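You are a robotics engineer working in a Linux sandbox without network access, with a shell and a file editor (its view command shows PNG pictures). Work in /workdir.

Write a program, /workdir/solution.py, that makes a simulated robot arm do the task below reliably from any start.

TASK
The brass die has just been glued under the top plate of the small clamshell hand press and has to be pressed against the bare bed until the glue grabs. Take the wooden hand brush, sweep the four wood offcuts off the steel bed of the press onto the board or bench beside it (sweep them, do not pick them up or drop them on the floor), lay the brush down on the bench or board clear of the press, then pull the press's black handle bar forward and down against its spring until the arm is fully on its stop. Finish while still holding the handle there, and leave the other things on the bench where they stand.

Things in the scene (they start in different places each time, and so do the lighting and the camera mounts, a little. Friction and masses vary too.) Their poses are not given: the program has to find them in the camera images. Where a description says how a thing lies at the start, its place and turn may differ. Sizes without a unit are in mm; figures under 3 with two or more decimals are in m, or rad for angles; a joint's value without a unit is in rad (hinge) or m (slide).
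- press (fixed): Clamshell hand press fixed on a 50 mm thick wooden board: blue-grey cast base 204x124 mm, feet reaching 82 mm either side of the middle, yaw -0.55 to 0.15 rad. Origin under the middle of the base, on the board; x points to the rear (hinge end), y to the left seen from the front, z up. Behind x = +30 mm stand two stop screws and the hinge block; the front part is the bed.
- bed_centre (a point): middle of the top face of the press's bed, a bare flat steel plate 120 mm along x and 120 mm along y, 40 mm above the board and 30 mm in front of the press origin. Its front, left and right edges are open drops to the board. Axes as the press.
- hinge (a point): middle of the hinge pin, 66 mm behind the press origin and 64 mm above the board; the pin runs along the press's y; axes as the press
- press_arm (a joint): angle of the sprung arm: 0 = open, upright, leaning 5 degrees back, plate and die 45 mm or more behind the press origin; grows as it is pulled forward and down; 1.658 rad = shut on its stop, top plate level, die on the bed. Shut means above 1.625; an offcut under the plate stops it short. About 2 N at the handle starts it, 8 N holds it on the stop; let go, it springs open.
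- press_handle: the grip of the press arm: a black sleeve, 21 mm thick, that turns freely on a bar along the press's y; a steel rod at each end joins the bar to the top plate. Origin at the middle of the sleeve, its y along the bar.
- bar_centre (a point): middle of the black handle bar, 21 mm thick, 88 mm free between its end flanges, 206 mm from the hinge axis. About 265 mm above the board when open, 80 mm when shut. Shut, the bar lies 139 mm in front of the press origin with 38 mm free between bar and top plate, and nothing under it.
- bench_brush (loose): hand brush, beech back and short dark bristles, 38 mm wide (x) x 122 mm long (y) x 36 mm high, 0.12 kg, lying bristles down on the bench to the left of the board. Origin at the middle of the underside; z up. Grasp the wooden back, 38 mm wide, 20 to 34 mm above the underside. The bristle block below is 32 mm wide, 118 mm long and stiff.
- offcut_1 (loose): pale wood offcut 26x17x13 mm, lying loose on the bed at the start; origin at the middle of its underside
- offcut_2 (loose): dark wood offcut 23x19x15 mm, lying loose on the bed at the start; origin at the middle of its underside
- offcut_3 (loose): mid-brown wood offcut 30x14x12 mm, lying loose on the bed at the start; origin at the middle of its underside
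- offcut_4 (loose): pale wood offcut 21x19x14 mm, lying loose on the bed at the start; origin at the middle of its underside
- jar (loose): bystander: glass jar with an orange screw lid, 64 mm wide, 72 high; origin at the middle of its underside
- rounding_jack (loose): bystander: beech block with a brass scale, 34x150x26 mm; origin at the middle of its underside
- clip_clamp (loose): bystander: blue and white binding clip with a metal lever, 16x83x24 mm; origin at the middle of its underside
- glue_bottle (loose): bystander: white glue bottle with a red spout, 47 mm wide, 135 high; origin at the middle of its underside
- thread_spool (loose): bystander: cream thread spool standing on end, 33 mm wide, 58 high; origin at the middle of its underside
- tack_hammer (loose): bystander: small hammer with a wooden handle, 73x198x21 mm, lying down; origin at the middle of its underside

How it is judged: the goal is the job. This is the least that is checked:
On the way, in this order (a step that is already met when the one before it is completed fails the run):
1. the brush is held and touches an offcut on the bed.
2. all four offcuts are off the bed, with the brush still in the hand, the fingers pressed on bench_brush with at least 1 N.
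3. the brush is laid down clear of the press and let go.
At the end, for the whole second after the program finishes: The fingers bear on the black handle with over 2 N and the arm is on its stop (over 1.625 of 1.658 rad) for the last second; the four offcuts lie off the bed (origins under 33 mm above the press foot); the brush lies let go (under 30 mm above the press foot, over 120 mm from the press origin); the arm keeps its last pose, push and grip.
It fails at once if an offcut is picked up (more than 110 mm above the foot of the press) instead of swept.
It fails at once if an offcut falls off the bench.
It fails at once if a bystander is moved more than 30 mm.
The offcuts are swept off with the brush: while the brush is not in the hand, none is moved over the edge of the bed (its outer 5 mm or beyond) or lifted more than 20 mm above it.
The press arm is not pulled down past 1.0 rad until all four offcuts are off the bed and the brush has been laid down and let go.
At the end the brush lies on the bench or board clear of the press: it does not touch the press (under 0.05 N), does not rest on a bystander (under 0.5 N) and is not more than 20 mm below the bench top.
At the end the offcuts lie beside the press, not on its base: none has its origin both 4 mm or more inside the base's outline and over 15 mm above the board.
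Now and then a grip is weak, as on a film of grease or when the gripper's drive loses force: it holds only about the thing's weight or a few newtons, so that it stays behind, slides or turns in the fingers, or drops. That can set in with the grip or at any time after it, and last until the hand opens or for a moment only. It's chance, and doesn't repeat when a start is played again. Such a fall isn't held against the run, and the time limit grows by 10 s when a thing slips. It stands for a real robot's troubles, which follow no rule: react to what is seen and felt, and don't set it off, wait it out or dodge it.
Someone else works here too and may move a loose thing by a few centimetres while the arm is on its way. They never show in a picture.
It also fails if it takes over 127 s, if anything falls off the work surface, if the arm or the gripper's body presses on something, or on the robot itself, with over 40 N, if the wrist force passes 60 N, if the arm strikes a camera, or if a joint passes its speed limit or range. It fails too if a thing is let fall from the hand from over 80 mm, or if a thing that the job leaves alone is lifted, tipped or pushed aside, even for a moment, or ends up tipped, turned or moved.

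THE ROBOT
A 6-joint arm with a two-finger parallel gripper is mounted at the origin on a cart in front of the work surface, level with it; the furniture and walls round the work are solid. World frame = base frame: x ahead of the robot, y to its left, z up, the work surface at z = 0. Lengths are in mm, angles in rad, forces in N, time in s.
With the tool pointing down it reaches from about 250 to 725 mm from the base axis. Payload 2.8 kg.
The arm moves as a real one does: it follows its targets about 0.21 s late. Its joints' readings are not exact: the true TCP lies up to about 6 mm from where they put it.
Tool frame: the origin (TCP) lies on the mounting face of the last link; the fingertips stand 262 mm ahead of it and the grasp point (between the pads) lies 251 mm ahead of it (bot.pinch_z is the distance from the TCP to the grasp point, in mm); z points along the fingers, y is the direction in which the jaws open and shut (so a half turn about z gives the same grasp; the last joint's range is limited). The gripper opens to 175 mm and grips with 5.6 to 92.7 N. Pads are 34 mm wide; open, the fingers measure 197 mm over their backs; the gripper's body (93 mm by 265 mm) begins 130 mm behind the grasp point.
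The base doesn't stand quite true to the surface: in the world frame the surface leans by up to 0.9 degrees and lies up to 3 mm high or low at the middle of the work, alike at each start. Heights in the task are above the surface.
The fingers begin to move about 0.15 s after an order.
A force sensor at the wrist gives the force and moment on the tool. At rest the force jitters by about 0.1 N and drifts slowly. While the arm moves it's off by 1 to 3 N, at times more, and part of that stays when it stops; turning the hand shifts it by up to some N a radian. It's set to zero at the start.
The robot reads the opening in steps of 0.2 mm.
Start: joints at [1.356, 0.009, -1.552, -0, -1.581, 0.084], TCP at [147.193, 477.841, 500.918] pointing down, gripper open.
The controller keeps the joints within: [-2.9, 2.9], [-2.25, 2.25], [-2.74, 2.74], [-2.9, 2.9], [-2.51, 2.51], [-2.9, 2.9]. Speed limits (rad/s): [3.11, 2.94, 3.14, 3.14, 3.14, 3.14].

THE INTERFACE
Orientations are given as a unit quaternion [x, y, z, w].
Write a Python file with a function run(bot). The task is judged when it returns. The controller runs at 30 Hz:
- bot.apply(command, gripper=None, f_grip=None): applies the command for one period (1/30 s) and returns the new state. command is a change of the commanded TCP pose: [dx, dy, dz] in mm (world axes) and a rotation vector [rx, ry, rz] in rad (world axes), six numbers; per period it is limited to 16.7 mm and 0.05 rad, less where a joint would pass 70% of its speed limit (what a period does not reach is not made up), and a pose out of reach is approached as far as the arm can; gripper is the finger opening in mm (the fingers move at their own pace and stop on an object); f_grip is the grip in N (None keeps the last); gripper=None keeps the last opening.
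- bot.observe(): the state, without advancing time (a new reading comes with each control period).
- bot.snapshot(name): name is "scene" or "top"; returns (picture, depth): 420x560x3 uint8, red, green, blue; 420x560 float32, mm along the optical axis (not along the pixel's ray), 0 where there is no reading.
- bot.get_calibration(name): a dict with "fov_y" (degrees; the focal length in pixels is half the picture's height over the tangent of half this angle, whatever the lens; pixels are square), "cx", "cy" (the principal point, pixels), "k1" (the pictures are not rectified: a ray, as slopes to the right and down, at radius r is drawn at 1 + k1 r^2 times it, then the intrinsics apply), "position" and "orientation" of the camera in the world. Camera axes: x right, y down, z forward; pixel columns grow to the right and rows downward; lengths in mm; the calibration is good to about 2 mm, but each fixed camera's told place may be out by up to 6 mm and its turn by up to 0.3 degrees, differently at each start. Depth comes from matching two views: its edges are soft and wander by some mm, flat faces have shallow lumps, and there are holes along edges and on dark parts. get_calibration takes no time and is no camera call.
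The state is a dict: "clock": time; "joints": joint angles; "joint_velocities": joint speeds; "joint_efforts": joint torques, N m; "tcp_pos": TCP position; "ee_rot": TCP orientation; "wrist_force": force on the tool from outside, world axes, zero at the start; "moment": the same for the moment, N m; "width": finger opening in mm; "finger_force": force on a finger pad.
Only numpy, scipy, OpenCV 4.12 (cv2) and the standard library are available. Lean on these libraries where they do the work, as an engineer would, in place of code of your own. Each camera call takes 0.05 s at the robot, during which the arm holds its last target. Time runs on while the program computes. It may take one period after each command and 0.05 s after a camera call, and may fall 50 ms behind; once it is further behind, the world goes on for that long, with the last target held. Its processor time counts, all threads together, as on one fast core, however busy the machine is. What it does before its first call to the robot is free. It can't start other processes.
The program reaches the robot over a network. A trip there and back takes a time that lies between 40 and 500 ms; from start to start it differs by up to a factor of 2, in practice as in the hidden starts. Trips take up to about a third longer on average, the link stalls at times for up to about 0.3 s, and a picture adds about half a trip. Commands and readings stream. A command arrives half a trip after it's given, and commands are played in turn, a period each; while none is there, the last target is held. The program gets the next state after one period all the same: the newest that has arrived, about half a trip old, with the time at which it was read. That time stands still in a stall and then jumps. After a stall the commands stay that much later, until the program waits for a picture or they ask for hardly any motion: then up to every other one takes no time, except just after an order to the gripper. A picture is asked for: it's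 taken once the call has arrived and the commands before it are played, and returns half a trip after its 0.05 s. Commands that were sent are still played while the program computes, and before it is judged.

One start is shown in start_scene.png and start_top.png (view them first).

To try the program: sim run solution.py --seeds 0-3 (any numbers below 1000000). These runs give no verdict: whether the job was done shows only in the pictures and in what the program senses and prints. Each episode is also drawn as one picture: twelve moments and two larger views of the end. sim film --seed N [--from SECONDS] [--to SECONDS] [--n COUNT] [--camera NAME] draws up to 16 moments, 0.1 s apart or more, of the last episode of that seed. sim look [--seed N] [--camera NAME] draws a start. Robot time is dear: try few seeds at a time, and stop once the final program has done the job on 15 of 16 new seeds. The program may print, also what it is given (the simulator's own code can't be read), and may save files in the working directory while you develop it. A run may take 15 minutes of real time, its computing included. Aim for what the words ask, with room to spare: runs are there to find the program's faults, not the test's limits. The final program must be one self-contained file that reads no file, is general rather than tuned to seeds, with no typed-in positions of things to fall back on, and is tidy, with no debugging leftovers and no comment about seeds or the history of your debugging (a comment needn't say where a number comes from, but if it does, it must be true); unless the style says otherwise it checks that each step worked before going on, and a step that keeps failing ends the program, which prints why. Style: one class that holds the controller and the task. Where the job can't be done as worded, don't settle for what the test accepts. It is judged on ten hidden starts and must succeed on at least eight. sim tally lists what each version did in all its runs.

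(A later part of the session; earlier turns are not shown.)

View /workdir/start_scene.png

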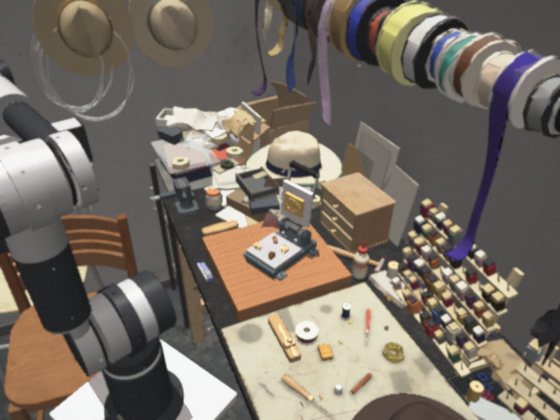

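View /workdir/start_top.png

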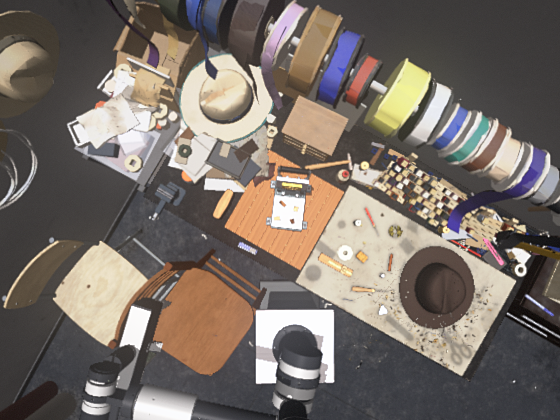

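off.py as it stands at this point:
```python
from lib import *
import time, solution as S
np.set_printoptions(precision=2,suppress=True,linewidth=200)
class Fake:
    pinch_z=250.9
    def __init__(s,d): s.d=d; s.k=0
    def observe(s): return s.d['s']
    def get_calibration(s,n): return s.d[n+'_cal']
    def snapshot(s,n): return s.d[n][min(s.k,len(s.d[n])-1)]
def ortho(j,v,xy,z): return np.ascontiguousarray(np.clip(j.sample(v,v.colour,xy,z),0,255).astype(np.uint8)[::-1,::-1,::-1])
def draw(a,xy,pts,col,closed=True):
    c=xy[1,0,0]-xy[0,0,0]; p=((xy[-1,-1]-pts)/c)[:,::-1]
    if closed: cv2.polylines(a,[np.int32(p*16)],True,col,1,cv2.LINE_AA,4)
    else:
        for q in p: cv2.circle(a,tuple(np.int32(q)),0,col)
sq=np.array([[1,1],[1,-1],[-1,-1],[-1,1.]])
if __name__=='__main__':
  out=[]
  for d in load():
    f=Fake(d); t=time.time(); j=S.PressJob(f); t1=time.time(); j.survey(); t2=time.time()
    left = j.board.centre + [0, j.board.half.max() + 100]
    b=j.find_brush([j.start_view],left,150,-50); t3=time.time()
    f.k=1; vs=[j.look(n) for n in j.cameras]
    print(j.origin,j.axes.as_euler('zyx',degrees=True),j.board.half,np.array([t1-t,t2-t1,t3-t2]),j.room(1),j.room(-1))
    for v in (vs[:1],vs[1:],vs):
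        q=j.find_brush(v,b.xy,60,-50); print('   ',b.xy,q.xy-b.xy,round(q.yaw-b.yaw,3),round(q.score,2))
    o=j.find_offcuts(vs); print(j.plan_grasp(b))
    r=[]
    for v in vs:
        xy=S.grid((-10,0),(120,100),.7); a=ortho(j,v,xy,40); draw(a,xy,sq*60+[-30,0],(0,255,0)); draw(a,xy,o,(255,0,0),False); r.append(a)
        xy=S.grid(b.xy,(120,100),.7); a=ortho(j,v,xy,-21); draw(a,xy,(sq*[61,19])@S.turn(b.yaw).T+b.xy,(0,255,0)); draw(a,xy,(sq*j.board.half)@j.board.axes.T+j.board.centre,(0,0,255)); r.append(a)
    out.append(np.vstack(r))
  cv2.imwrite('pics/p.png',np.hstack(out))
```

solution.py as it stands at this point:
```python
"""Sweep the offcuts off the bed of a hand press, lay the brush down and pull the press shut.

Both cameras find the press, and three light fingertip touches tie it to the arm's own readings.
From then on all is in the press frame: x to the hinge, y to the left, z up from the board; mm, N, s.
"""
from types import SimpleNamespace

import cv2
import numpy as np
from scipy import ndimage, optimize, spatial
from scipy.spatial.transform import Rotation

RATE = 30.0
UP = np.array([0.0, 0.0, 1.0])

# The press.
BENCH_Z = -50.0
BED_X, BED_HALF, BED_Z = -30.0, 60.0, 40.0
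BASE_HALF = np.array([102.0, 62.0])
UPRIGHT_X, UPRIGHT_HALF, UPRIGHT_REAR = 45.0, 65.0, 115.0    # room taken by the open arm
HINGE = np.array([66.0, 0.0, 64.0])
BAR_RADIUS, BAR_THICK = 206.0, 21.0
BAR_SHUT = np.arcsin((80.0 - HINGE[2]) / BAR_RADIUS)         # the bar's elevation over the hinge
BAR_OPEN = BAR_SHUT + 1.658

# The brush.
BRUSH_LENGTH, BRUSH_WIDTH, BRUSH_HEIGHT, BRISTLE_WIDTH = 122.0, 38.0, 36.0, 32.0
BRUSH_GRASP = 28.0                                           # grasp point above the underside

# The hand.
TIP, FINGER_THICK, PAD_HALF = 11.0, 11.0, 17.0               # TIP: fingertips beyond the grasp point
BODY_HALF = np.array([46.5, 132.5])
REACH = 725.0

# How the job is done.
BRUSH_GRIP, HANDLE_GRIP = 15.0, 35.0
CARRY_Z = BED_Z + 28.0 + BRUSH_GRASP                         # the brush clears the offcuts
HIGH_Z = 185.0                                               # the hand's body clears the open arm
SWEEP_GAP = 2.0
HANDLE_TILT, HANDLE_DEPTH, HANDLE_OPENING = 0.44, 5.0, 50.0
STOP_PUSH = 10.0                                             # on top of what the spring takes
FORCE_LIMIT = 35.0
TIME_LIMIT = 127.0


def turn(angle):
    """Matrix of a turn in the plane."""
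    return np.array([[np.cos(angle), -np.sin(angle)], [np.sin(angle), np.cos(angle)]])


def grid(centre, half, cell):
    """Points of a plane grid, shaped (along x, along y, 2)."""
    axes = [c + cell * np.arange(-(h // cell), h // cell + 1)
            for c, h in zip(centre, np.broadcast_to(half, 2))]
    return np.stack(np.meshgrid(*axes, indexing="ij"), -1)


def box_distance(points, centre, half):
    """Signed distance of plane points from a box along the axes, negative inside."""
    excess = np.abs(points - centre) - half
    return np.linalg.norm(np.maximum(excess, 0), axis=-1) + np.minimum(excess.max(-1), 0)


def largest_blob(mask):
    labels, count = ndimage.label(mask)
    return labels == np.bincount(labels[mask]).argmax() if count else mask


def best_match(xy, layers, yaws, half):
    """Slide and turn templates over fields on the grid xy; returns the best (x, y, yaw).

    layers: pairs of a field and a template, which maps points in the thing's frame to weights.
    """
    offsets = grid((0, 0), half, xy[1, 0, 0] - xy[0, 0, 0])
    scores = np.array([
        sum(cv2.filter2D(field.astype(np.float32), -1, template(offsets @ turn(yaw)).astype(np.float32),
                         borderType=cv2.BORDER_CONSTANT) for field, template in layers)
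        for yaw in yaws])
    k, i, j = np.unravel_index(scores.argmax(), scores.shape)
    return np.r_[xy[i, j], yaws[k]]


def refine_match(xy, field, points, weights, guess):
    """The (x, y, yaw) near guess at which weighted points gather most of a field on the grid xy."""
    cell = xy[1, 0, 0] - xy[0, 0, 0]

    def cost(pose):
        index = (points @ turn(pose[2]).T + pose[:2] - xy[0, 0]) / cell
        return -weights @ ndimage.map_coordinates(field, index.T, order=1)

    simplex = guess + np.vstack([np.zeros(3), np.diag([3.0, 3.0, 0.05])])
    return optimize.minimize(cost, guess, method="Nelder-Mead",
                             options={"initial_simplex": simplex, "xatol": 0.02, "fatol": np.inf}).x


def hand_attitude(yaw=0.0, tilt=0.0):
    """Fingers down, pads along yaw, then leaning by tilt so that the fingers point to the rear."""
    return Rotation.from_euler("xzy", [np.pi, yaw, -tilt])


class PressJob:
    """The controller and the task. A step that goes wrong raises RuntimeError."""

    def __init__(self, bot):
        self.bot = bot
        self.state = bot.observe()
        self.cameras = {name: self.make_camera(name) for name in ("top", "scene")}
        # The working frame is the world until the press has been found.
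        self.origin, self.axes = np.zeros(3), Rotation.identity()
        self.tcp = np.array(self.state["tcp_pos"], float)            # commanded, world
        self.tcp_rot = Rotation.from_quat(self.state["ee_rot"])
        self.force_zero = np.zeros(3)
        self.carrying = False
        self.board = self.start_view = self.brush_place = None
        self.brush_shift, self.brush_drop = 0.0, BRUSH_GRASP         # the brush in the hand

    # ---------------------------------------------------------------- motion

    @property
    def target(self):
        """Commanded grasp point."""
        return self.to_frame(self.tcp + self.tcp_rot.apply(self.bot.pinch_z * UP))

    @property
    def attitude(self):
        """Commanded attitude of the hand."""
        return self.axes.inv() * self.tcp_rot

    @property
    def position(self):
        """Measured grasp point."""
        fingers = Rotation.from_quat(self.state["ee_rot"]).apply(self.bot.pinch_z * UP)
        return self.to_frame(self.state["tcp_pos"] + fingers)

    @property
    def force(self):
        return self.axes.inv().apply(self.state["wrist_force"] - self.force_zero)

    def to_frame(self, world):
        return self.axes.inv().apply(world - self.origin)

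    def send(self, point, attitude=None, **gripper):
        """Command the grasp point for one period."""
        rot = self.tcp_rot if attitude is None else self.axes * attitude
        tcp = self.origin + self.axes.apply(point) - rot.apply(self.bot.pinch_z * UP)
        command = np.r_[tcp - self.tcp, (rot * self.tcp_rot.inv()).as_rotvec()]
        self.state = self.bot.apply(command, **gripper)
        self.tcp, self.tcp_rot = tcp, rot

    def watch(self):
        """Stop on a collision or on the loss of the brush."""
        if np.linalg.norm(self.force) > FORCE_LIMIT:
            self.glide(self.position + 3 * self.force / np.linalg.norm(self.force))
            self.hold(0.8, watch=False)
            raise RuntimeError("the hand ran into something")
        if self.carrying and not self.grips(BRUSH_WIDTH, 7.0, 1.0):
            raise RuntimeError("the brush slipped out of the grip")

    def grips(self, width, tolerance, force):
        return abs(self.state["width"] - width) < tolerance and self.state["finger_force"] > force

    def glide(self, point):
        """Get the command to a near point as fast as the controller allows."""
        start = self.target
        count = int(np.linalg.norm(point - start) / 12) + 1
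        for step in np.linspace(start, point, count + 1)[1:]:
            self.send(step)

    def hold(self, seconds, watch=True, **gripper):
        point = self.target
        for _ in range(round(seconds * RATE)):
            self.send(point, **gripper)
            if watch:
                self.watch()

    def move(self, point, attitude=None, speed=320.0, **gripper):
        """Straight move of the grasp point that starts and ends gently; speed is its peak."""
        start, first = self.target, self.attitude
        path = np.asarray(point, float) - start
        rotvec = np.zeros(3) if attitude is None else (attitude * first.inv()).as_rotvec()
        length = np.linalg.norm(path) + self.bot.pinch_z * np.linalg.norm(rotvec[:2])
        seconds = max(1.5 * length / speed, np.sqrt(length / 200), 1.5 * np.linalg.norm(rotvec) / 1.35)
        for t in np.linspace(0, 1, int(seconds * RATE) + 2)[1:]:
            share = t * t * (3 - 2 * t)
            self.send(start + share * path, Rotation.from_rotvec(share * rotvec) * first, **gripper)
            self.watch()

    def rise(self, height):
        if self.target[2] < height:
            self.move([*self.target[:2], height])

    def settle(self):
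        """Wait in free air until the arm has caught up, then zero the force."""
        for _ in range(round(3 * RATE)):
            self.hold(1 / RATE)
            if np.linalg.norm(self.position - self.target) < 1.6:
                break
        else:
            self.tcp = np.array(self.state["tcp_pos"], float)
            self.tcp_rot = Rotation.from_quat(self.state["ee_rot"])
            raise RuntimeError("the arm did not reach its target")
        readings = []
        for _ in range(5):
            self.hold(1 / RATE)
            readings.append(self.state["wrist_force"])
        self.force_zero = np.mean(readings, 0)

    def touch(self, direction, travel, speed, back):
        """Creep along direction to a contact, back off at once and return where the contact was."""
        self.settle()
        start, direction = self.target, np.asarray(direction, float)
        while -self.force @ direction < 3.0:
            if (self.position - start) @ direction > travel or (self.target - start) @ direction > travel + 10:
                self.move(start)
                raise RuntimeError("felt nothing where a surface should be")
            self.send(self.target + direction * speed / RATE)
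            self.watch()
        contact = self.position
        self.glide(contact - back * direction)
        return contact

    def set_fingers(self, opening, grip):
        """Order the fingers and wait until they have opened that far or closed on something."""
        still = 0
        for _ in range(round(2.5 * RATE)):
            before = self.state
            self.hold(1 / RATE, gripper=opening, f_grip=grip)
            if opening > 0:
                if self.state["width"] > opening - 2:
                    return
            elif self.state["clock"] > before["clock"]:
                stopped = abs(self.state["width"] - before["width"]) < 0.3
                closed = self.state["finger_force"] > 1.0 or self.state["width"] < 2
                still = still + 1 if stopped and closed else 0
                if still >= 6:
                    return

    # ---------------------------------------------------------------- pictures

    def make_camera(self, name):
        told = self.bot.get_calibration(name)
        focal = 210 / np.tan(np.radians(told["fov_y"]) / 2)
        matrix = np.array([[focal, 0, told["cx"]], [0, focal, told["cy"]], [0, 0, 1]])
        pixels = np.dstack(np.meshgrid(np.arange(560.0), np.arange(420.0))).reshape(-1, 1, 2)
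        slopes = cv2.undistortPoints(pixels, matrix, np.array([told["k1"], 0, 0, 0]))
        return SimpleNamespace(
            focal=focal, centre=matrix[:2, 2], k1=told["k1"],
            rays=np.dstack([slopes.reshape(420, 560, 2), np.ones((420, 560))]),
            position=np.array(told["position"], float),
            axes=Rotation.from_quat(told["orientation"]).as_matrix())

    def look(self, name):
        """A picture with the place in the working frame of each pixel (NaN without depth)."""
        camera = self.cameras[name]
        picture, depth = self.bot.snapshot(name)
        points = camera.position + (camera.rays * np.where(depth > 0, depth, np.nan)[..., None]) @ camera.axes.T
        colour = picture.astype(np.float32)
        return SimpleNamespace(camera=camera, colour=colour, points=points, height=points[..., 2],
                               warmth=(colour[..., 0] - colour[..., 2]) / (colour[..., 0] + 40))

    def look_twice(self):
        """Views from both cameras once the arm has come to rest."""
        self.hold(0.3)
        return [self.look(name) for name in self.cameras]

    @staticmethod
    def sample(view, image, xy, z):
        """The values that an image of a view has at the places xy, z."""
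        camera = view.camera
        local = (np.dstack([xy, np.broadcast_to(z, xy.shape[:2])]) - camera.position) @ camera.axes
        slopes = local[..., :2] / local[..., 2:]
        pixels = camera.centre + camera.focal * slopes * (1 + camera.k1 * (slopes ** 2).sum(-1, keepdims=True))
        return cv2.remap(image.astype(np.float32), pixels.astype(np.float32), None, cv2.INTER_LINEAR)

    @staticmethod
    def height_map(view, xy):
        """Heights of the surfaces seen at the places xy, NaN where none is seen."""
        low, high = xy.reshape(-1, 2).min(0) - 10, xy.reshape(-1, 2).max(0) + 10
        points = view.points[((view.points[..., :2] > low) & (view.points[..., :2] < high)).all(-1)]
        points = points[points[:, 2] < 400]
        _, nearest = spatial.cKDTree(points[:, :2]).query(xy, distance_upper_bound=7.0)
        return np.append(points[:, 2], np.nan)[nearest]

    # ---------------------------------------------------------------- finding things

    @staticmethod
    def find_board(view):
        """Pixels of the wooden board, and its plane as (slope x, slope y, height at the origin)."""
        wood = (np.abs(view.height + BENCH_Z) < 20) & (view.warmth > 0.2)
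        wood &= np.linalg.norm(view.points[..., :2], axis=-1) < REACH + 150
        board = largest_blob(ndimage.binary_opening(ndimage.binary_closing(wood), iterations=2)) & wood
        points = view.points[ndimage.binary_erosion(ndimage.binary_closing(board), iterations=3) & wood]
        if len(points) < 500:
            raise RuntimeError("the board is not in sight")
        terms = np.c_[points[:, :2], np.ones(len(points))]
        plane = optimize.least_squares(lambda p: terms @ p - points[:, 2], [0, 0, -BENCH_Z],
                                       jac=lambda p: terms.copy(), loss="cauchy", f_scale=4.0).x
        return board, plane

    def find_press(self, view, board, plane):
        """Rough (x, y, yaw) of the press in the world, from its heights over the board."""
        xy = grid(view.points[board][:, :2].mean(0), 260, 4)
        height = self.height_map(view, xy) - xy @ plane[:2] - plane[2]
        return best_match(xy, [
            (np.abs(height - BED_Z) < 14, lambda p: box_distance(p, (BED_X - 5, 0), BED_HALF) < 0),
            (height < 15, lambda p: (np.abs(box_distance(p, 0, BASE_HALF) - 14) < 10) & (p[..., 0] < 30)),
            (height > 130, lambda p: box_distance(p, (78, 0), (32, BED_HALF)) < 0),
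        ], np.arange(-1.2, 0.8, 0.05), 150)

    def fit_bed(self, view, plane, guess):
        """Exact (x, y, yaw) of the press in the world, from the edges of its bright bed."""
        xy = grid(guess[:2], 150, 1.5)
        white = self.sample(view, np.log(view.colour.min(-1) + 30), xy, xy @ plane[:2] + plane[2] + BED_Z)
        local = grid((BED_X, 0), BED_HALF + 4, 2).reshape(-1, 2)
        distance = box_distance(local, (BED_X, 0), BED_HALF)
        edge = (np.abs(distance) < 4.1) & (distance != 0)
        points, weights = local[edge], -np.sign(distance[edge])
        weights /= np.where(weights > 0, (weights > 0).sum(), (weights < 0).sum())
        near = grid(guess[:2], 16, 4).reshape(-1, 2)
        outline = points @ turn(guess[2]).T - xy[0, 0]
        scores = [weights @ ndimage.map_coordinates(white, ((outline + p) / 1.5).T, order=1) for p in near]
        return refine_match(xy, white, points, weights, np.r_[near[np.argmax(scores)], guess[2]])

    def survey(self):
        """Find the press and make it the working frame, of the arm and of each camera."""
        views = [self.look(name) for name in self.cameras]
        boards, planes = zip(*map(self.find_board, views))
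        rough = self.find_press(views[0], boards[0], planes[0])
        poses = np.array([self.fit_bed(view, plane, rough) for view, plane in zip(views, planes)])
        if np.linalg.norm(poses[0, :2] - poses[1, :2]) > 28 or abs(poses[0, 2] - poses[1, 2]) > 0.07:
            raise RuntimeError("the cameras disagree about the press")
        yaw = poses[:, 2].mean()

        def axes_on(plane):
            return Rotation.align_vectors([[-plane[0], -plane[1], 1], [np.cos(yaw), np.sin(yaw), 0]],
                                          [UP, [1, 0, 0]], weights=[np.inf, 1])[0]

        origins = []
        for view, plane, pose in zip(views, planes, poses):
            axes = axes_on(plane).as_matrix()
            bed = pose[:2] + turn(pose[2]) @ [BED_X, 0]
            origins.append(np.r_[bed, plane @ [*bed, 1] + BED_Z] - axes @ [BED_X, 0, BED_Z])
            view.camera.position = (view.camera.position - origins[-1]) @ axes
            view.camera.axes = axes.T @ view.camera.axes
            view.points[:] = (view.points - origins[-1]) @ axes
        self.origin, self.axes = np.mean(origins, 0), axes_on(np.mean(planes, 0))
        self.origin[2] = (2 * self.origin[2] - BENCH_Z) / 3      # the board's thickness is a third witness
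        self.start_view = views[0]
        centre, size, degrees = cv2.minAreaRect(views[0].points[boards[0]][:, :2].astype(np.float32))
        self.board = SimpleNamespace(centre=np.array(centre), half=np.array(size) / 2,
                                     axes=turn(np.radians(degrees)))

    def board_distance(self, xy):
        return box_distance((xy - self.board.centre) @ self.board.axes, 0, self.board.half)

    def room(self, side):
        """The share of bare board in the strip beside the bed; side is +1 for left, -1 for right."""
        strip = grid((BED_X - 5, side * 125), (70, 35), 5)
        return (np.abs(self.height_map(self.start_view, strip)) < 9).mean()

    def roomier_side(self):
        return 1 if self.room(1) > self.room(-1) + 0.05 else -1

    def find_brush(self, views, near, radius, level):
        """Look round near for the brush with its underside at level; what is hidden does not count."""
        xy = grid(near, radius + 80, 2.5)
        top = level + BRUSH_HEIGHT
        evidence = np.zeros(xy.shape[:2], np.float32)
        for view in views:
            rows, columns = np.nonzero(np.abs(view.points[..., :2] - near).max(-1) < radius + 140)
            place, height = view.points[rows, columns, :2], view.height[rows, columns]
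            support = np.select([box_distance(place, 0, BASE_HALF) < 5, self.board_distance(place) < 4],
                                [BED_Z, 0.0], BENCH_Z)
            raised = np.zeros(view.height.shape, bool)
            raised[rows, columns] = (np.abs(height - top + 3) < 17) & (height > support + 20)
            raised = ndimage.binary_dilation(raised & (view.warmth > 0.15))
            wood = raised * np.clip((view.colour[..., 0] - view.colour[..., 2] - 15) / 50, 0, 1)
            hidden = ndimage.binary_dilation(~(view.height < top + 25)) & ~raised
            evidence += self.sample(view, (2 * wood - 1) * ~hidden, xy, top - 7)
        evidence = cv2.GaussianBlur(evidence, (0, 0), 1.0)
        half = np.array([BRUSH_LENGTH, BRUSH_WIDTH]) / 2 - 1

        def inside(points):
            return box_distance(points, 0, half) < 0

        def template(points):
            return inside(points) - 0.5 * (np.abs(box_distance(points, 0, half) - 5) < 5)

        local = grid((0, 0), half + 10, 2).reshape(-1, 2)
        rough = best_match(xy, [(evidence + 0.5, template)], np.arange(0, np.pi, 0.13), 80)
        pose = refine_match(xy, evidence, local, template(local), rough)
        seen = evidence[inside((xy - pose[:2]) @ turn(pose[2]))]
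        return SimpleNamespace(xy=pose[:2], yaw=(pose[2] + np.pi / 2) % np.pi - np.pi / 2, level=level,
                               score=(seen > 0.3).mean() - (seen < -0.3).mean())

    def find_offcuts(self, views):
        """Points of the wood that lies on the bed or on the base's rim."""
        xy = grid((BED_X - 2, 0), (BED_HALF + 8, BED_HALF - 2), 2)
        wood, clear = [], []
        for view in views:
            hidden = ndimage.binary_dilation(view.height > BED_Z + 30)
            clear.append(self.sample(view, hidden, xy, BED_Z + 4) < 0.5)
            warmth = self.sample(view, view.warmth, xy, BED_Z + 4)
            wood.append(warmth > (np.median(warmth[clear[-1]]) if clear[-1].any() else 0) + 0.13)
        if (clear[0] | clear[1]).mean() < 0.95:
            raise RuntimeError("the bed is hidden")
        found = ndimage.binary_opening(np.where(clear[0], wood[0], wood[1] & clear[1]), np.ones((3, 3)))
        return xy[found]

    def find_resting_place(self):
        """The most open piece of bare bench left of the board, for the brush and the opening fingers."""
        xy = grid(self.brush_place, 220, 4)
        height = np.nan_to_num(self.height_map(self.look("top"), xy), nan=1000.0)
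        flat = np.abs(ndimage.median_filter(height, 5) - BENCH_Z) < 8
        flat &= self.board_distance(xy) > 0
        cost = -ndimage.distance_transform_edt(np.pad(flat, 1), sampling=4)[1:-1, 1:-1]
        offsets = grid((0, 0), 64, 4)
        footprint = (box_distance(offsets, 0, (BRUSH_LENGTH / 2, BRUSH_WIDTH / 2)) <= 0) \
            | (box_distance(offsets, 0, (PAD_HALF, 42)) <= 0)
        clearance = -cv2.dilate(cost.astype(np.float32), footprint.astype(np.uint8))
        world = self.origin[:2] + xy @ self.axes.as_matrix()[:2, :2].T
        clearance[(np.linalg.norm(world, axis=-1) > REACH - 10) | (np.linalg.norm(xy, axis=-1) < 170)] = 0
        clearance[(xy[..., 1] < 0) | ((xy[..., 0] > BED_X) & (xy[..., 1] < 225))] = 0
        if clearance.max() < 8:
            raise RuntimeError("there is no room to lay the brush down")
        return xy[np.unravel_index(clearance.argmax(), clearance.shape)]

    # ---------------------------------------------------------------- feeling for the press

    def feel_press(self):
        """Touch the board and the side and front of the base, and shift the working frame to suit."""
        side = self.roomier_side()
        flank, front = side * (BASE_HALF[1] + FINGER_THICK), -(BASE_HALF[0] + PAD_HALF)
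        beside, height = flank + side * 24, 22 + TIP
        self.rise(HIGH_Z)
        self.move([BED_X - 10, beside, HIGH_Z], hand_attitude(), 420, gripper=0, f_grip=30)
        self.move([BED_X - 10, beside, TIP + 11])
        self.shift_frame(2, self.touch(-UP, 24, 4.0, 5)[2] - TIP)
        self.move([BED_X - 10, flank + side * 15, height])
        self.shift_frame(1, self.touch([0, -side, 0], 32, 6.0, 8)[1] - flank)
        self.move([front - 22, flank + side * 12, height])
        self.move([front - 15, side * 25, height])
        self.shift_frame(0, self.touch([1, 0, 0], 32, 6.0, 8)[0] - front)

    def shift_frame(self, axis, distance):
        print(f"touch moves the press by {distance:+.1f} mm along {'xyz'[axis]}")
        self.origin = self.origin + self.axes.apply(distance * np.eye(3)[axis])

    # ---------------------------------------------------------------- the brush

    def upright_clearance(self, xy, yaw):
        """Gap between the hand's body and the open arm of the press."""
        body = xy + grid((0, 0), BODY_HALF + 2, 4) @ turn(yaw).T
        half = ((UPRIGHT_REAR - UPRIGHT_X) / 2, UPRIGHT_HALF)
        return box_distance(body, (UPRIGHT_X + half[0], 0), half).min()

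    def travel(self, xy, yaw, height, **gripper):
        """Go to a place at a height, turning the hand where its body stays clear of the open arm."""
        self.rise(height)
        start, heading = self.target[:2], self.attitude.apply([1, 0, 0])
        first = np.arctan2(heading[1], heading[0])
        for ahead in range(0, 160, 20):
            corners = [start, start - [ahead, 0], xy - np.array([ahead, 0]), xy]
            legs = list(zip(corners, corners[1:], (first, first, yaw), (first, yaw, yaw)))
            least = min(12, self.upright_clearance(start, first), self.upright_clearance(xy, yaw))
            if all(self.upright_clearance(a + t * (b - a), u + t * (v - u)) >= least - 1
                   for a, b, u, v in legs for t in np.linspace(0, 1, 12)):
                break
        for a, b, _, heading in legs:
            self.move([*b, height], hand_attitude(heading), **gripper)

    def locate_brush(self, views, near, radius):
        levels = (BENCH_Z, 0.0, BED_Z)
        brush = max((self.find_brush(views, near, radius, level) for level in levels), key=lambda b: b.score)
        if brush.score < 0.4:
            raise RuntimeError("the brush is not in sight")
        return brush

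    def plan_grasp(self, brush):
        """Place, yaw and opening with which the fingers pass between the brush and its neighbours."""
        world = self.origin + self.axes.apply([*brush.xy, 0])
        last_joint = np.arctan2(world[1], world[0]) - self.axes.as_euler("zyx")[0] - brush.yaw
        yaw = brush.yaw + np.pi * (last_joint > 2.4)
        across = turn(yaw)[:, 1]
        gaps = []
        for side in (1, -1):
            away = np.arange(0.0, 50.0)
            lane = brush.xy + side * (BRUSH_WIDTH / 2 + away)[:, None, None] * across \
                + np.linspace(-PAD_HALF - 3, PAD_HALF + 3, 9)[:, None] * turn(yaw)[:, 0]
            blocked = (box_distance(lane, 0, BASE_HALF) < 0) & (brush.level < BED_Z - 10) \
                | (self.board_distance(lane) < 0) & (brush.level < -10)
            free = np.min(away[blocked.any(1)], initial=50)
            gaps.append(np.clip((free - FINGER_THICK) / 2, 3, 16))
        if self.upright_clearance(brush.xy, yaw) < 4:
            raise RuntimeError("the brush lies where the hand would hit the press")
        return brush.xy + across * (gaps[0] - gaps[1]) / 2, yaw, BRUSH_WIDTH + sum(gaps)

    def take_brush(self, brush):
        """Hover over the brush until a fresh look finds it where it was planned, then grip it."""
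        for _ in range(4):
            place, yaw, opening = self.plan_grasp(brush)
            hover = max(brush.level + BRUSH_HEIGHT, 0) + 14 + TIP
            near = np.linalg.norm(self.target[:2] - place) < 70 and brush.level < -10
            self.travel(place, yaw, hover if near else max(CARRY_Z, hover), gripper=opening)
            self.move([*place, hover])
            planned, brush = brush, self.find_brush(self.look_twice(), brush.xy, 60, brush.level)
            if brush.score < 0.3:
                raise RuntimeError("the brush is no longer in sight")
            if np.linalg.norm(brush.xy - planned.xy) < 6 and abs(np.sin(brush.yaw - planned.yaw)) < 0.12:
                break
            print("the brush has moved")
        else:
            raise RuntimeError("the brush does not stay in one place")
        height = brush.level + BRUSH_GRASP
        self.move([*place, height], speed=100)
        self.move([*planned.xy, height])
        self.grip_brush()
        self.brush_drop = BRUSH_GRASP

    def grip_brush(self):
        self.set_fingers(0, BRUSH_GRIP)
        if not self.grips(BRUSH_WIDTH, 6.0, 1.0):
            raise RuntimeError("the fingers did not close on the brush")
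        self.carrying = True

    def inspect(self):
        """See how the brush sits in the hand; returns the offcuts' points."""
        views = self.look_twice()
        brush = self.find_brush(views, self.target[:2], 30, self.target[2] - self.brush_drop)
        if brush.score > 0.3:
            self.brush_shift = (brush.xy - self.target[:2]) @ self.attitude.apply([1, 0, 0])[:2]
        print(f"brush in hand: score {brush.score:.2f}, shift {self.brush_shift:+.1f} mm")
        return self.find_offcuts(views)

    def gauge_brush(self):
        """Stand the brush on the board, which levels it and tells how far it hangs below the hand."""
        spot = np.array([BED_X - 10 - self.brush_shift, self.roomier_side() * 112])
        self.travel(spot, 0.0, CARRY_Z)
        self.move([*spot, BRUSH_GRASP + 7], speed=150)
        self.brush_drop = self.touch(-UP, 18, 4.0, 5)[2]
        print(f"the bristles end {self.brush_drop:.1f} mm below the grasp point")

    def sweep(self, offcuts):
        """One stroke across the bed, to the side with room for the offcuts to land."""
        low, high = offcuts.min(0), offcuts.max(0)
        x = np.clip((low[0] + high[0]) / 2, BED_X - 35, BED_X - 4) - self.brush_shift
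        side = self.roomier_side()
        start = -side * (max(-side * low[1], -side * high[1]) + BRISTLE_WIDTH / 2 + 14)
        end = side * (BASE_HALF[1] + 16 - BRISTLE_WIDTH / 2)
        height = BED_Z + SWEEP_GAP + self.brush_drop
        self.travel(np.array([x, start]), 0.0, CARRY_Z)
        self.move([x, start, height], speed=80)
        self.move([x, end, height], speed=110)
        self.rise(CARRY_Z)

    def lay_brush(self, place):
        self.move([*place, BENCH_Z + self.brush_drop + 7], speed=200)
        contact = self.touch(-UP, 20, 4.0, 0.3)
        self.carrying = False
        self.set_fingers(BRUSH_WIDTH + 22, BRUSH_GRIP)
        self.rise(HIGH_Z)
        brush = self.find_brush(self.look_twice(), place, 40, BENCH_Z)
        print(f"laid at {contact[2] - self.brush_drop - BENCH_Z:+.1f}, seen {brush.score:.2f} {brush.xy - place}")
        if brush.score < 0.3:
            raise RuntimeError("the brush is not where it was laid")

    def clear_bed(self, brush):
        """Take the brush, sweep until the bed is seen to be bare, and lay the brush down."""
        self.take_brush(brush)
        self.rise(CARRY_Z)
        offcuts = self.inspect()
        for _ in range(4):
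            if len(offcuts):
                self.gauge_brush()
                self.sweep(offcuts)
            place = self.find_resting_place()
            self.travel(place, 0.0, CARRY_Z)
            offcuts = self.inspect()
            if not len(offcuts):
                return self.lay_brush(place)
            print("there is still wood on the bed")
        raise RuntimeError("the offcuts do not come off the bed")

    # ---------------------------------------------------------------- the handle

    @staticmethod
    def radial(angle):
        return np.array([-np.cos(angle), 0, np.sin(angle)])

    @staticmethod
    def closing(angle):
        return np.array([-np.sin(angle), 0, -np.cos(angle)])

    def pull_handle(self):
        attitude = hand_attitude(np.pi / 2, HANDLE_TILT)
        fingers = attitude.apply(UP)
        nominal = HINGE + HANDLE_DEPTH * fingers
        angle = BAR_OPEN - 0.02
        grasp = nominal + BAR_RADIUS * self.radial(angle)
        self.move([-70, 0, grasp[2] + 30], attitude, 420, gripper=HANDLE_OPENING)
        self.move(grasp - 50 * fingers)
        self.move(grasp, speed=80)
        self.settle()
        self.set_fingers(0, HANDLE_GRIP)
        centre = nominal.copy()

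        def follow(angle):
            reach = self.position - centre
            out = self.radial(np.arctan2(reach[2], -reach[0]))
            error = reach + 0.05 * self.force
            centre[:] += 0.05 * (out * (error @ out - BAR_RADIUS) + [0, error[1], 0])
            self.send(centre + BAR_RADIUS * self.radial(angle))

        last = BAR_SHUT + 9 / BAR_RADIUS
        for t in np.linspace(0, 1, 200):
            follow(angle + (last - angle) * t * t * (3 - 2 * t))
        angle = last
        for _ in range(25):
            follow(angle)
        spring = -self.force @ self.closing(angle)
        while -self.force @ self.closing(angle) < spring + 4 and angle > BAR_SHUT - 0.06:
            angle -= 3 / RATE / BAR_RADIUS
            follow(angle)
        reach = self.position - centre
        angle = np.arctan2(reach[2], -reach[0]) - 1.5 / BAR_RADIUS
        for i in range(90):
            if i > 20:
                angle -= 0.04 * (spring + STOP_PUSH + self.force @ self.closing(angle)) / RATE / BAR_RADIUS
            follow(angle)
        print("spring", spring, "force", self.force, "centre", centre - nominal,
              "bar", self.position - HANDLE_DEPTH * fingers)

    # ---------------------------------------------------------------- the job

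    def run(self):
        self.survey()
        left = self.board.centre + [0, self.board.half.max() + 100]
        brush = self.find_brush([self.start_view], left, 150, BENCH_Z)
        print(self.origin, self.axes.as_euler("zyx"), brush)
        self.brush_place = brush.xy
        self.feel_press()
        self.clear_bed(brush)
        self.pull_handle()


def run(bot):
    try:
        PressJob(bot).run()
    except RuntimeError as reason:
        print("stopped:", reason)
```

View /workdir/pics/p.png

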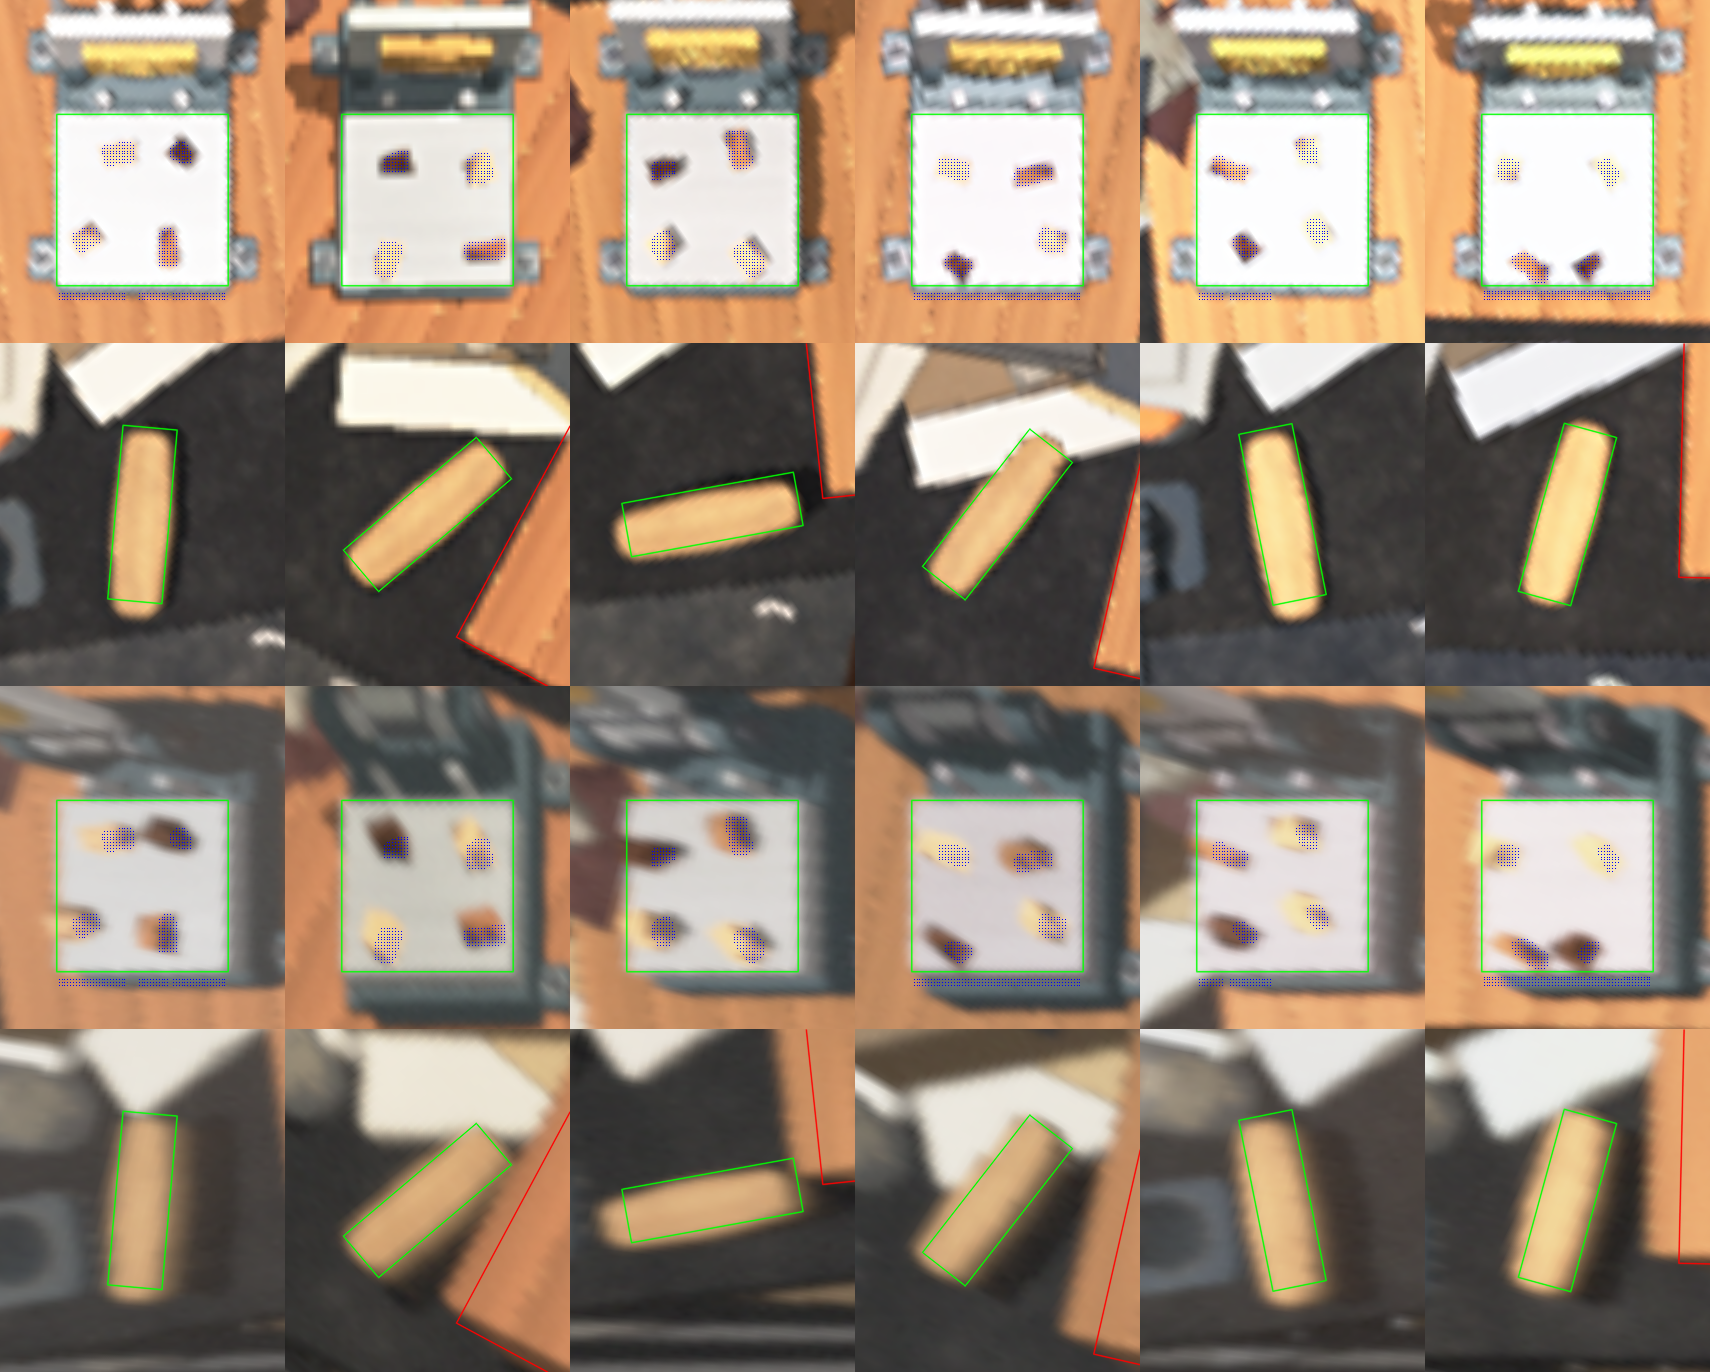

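```bash
cd /workdir; python3 - <<'E'
s=open('solution.py').read()
def r(a,b):
    global s
    assert a in s,a
    s=s.replace(a,b)
r("BASE_HALF = np.array([102.0, 62.0])","BASE_HALF = np.array([94.0, 62.0])                           # to the base's front and side faces")
r("grid((BED_X - 2, 0), (BED_HALF + 8, BED_HALF - 2), 2)","grid((BED_X + 3, 0), (BED_HALF + 2, BED_HALF - 2), 2)")
r("rays=np.dstack(","bench_shift=np.zeros(2),\n            rays=np.dstack(")
r("evidence += self.sample(view, (2 * wood - 1) * ~hidden, xy, top - 7)","shift = view.camera.bench_shift * (level < -10)\n            evidence += self.sample(view, (2 * wood - 1) * ~hidden, xy + shift, top - 7)")
r("self.start_view = views[0]","self.start_views = views")
r("self.start_view = self.brush","self.start_views = self.brush")
r("self.height_map(self.start_view,","self.height_map(self.start_views[0],")
r("""        left = self.board.centre + [0, self.board.half.max() + 100]
        brush = self.find_brush([self.start_view], left, 150, BENCH_Z)
""","""        brush = self.spot_brush()
""")
r("    def find_offcuts(",'''    def spot_brush(self):
        """Find the brush left of the board, and note how far the slanting view is off out there."""
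        above, slanting = self.start_views
        brush = self.find_brush([above], self.board.centre + [-30, self.board.half.max() + 110], 200, BENCH_Z)
        if brush.score < 0.5:
            raise RuntimeError("the brush is not in sight")
        other = self.find_brush([slanting], brush.xy, 20, BENCH_Z)
        if other.score > 0.7:
            slanting.camera.bench_shift = other.xy - brush.xy
        return brush

    def find_offcuts(''')
open('solution.py','w').write(s)
s=open('off.py').read()
r("""    left = j.board.centre + [0, j.board.half.max() + 100]
    b=j.find_brush([j.start_view],left,150,-50)""","    b=j.spot_brush()")
open('off.py','w').write(s)
E
python3 off.py
cat > harness.txt <<'E'


import pickle as _pk, time as _tm, builtins as _b
_run = run
class _Bot:
    def __init__(s, b): s.b=b; s.pinch_z=b.pinch_z; s.log=[]; s.pics=[]; s.job=None; s.tag=''
    def observe(s): return s.b.observe()
    def get_calibration(s,n): return s.b.get_calibration(n)
    def snapshot(s,n):
        r=s.b.snapshot(n); s.pics.append((n,s.b.observe()['clock'],s.tag,r)); return r
    def apply(s,c,**k):
        st=s.b.apply(c,**k); s.log.append((s.tag,s.job.tcp.copy(),st)); return st
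def run(bot):
    np.set_printoptions(precision=2,suppress=True,linewidth=200)
    B=_Bot(bot); s0=bot.observe()
    globals()['print']=lambda *a:_b.print('%5.1f'%bot.observe()['clock'],*a)
    def wrap(n):
        f=getattr(PressJob,n)
        def g(self,*a,**k):
            B.job=self; old=B.tag; B.tag=n; marks.append('%s %.0f'%(n,bot.observe()['clock']))
            try: return f(self,*a,**k)
            finally: B.tag=old
        setattr(PressJob,n,g)
    marks=[]
    for n in 'survey feel_press touch take_brush gauge_brush sweep lay_brush pull_handle take_handle swing_handle push_home regrip_handle'.split():
        if hasattr(PressJob,n): wrap(n)
    try: _run(B)
    finally:
        _b.print(marks)
        for i in range(45): B.apply(np.zeros(6))
        st=B.log[-1][2]; print('END',B.job.force,st['width'],st['finger_force'])
        for n in('top','scene'): B.snapshot(n)
        cal={n+'_cal':bot.get_calibration(n) for n in('top','scene')}
        name='data/run_%d.pkl'%abs(cal['scene_cal']['position'][0]*100); _b.print(name)
        _pk.dump(dict(s=s0,log=B.log,pics=B.pics,origin=B.job.origin,axes=B.job.axes.as_quat(),**cal),open(name,'wb'))
E
cat solution.py harness.txt > dev.py; sim run dev.py --seeds 0
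```

```text
[532.41  63.93  51.52] [-39.66  -0.96   0.15] [184.46 181.72] [0.06 0.48 0.25] 0.9241379310344827 0.9816091954022989
    [-171.32  274.12] [-0.33 -0.04] 0.007 0.96
    [-171.32  274.12] [ 1.87 -0.04] -0.005 0.96
    [-171.32  274.12] [ 1.36 -0.12] 0.004 0.97
(array([-171.32,  274.12]), np.float64(-0.07308747973053631), np.float64(70.0))
[585.99  10.58  48.51] [-1.89 -0.9   0.2 ] [180.35 182.54] [0.05 0.45 0.24] 0.9747126436781609 0.8229885057471265
    [-17.98 299.78] [ 0.11 -1.26] -0.014 0.94
    [-17.98 299.78] [0.75 0.67] -0.011 0.99
    [-17.98 299.78] [ 0.02 -0.68] -0.016 0.99
(array([-16.84, 300.75]), np.float64(-0.8675682289356543), np.float64(67.0))
[619.46  34.31  53.35] [-36.7   -0.51   0.02] [185.8  182.98] [0.04 0.46 0.24] 0.47586206896551725 0.9954022988505747
    [-271.31  215.81] [-0.49 -0.16] -0.019 0.96
    [-271.31  215.81] [0.22 1.93] -0.02 0.98
    [-271.31  215.81] [-0.15  0.42] -0.02 0.98
(array([-271.31,  215.81]), np.float64(1.7823316483163287), np.float64(70.0))
[536.1    2.17  49.71] [-16.71  -0.75  -0.58] [179.1  185.03] [0.04 0.45 0.23] 0.993103448275862 0.46436781609195404
    [-16.74 325.39] [ 0.25 -0.2 ] 0.0 0.95
    [-16.74 325.39] [ 0.69 -1.62] 0.001 0.98
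    [-16.74 325.39] [ 0.65 -0.8 ] -0.0 0.98
(array([-16.74, 325.39]), np.float64(-0.6620328804465787), np.float64(70.0))
[602.46  97.52  47.83] [-36.71  -0.44  -0.23] [182.27 175.74] [0.06 0.41 0.24] 0.07816091954022988 0.9793103448275862
    [-207.73  231.  ] [0.81 0.42] 0.002 0.98
    [-207.73  231.  ] [-0.52 -1.2 ] -0.012 0.99
    [-207.73  231.  ] [-0.03 -0.01] -0.003 0.99
(array([-207.73,  231.  ]), np.float64(0.1668624536520391), np.float64(70.0))
[507.94  78.04  49.35] [-28.66  -0.49  -0.08] [179.23 182.77] [0.05 0.44 0.23] 0.9862068965517241 0.9885057471264368
    [-69.74 252.73] [0.4  0.08] -0.01 0.97
    [-69.74 252.73] [-1.59  3.29] -0.003 0.99
    [-69.74 252.73] [-0.58  0.57] -0.012 0.99
(array([-69.74, 252.73]), np.float64(-0.26687489597127456), np.float64(70.0))
seed 0: ran (73.03 s, 0.76 s of it while the program computed)
  peaks (forces smoothed over 0.04 s; joint_speed as a share of its limit): {'wrist_N': 30.02, 'joint_speed': 0.39}
  printed:
      1.4 [532.22  63.92  51.71] [-0.69 -0.01  0.  ] namespace(xy=array([-170.21,  274.17]), yaw=np.float64(-0.06327714423515918), level=-50.0, score=np.float64(0.9566473988439306))
     10.1 touch moves the press by -3.7 mm along z
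     14.4 touch moves the press by -0.6 mm along y
     19.5 touch moves the press by -1.6 mm along x
     27.9 brush in hand: score 0.12, shift +0.0 mm
     32.9 the bristles end 33.4 mm below the grasp point
     40.7 brush in hand: score 0.28, shift +0.0 mm
     49.2 laid at -3.4, seen 0.90 [-4.15  1.2 ]
     68.7 spring 7.5507715437952925 force [-4.12 -2.45 17.61] centre [ 2.59 -0.84 -1.43] bar [-136.44   -0.72   79.47]
    ['survey 0', 'feel_press 1', 'touch 4', 'touch 10', 'touch 16', 'take_brush 19', 'gauge_brush 28', 'touch 30', 'sweep 33', 'lay_brush 41', 'touch 42', 'pull_handle 49']
     70.3 END [-4.12 -2.45 17.61] 20.592 35.00044763088226
    data/run_36302.pkl
seed 0 drawn, picture: /workdir/pics/film_8_0.png
1 run
```

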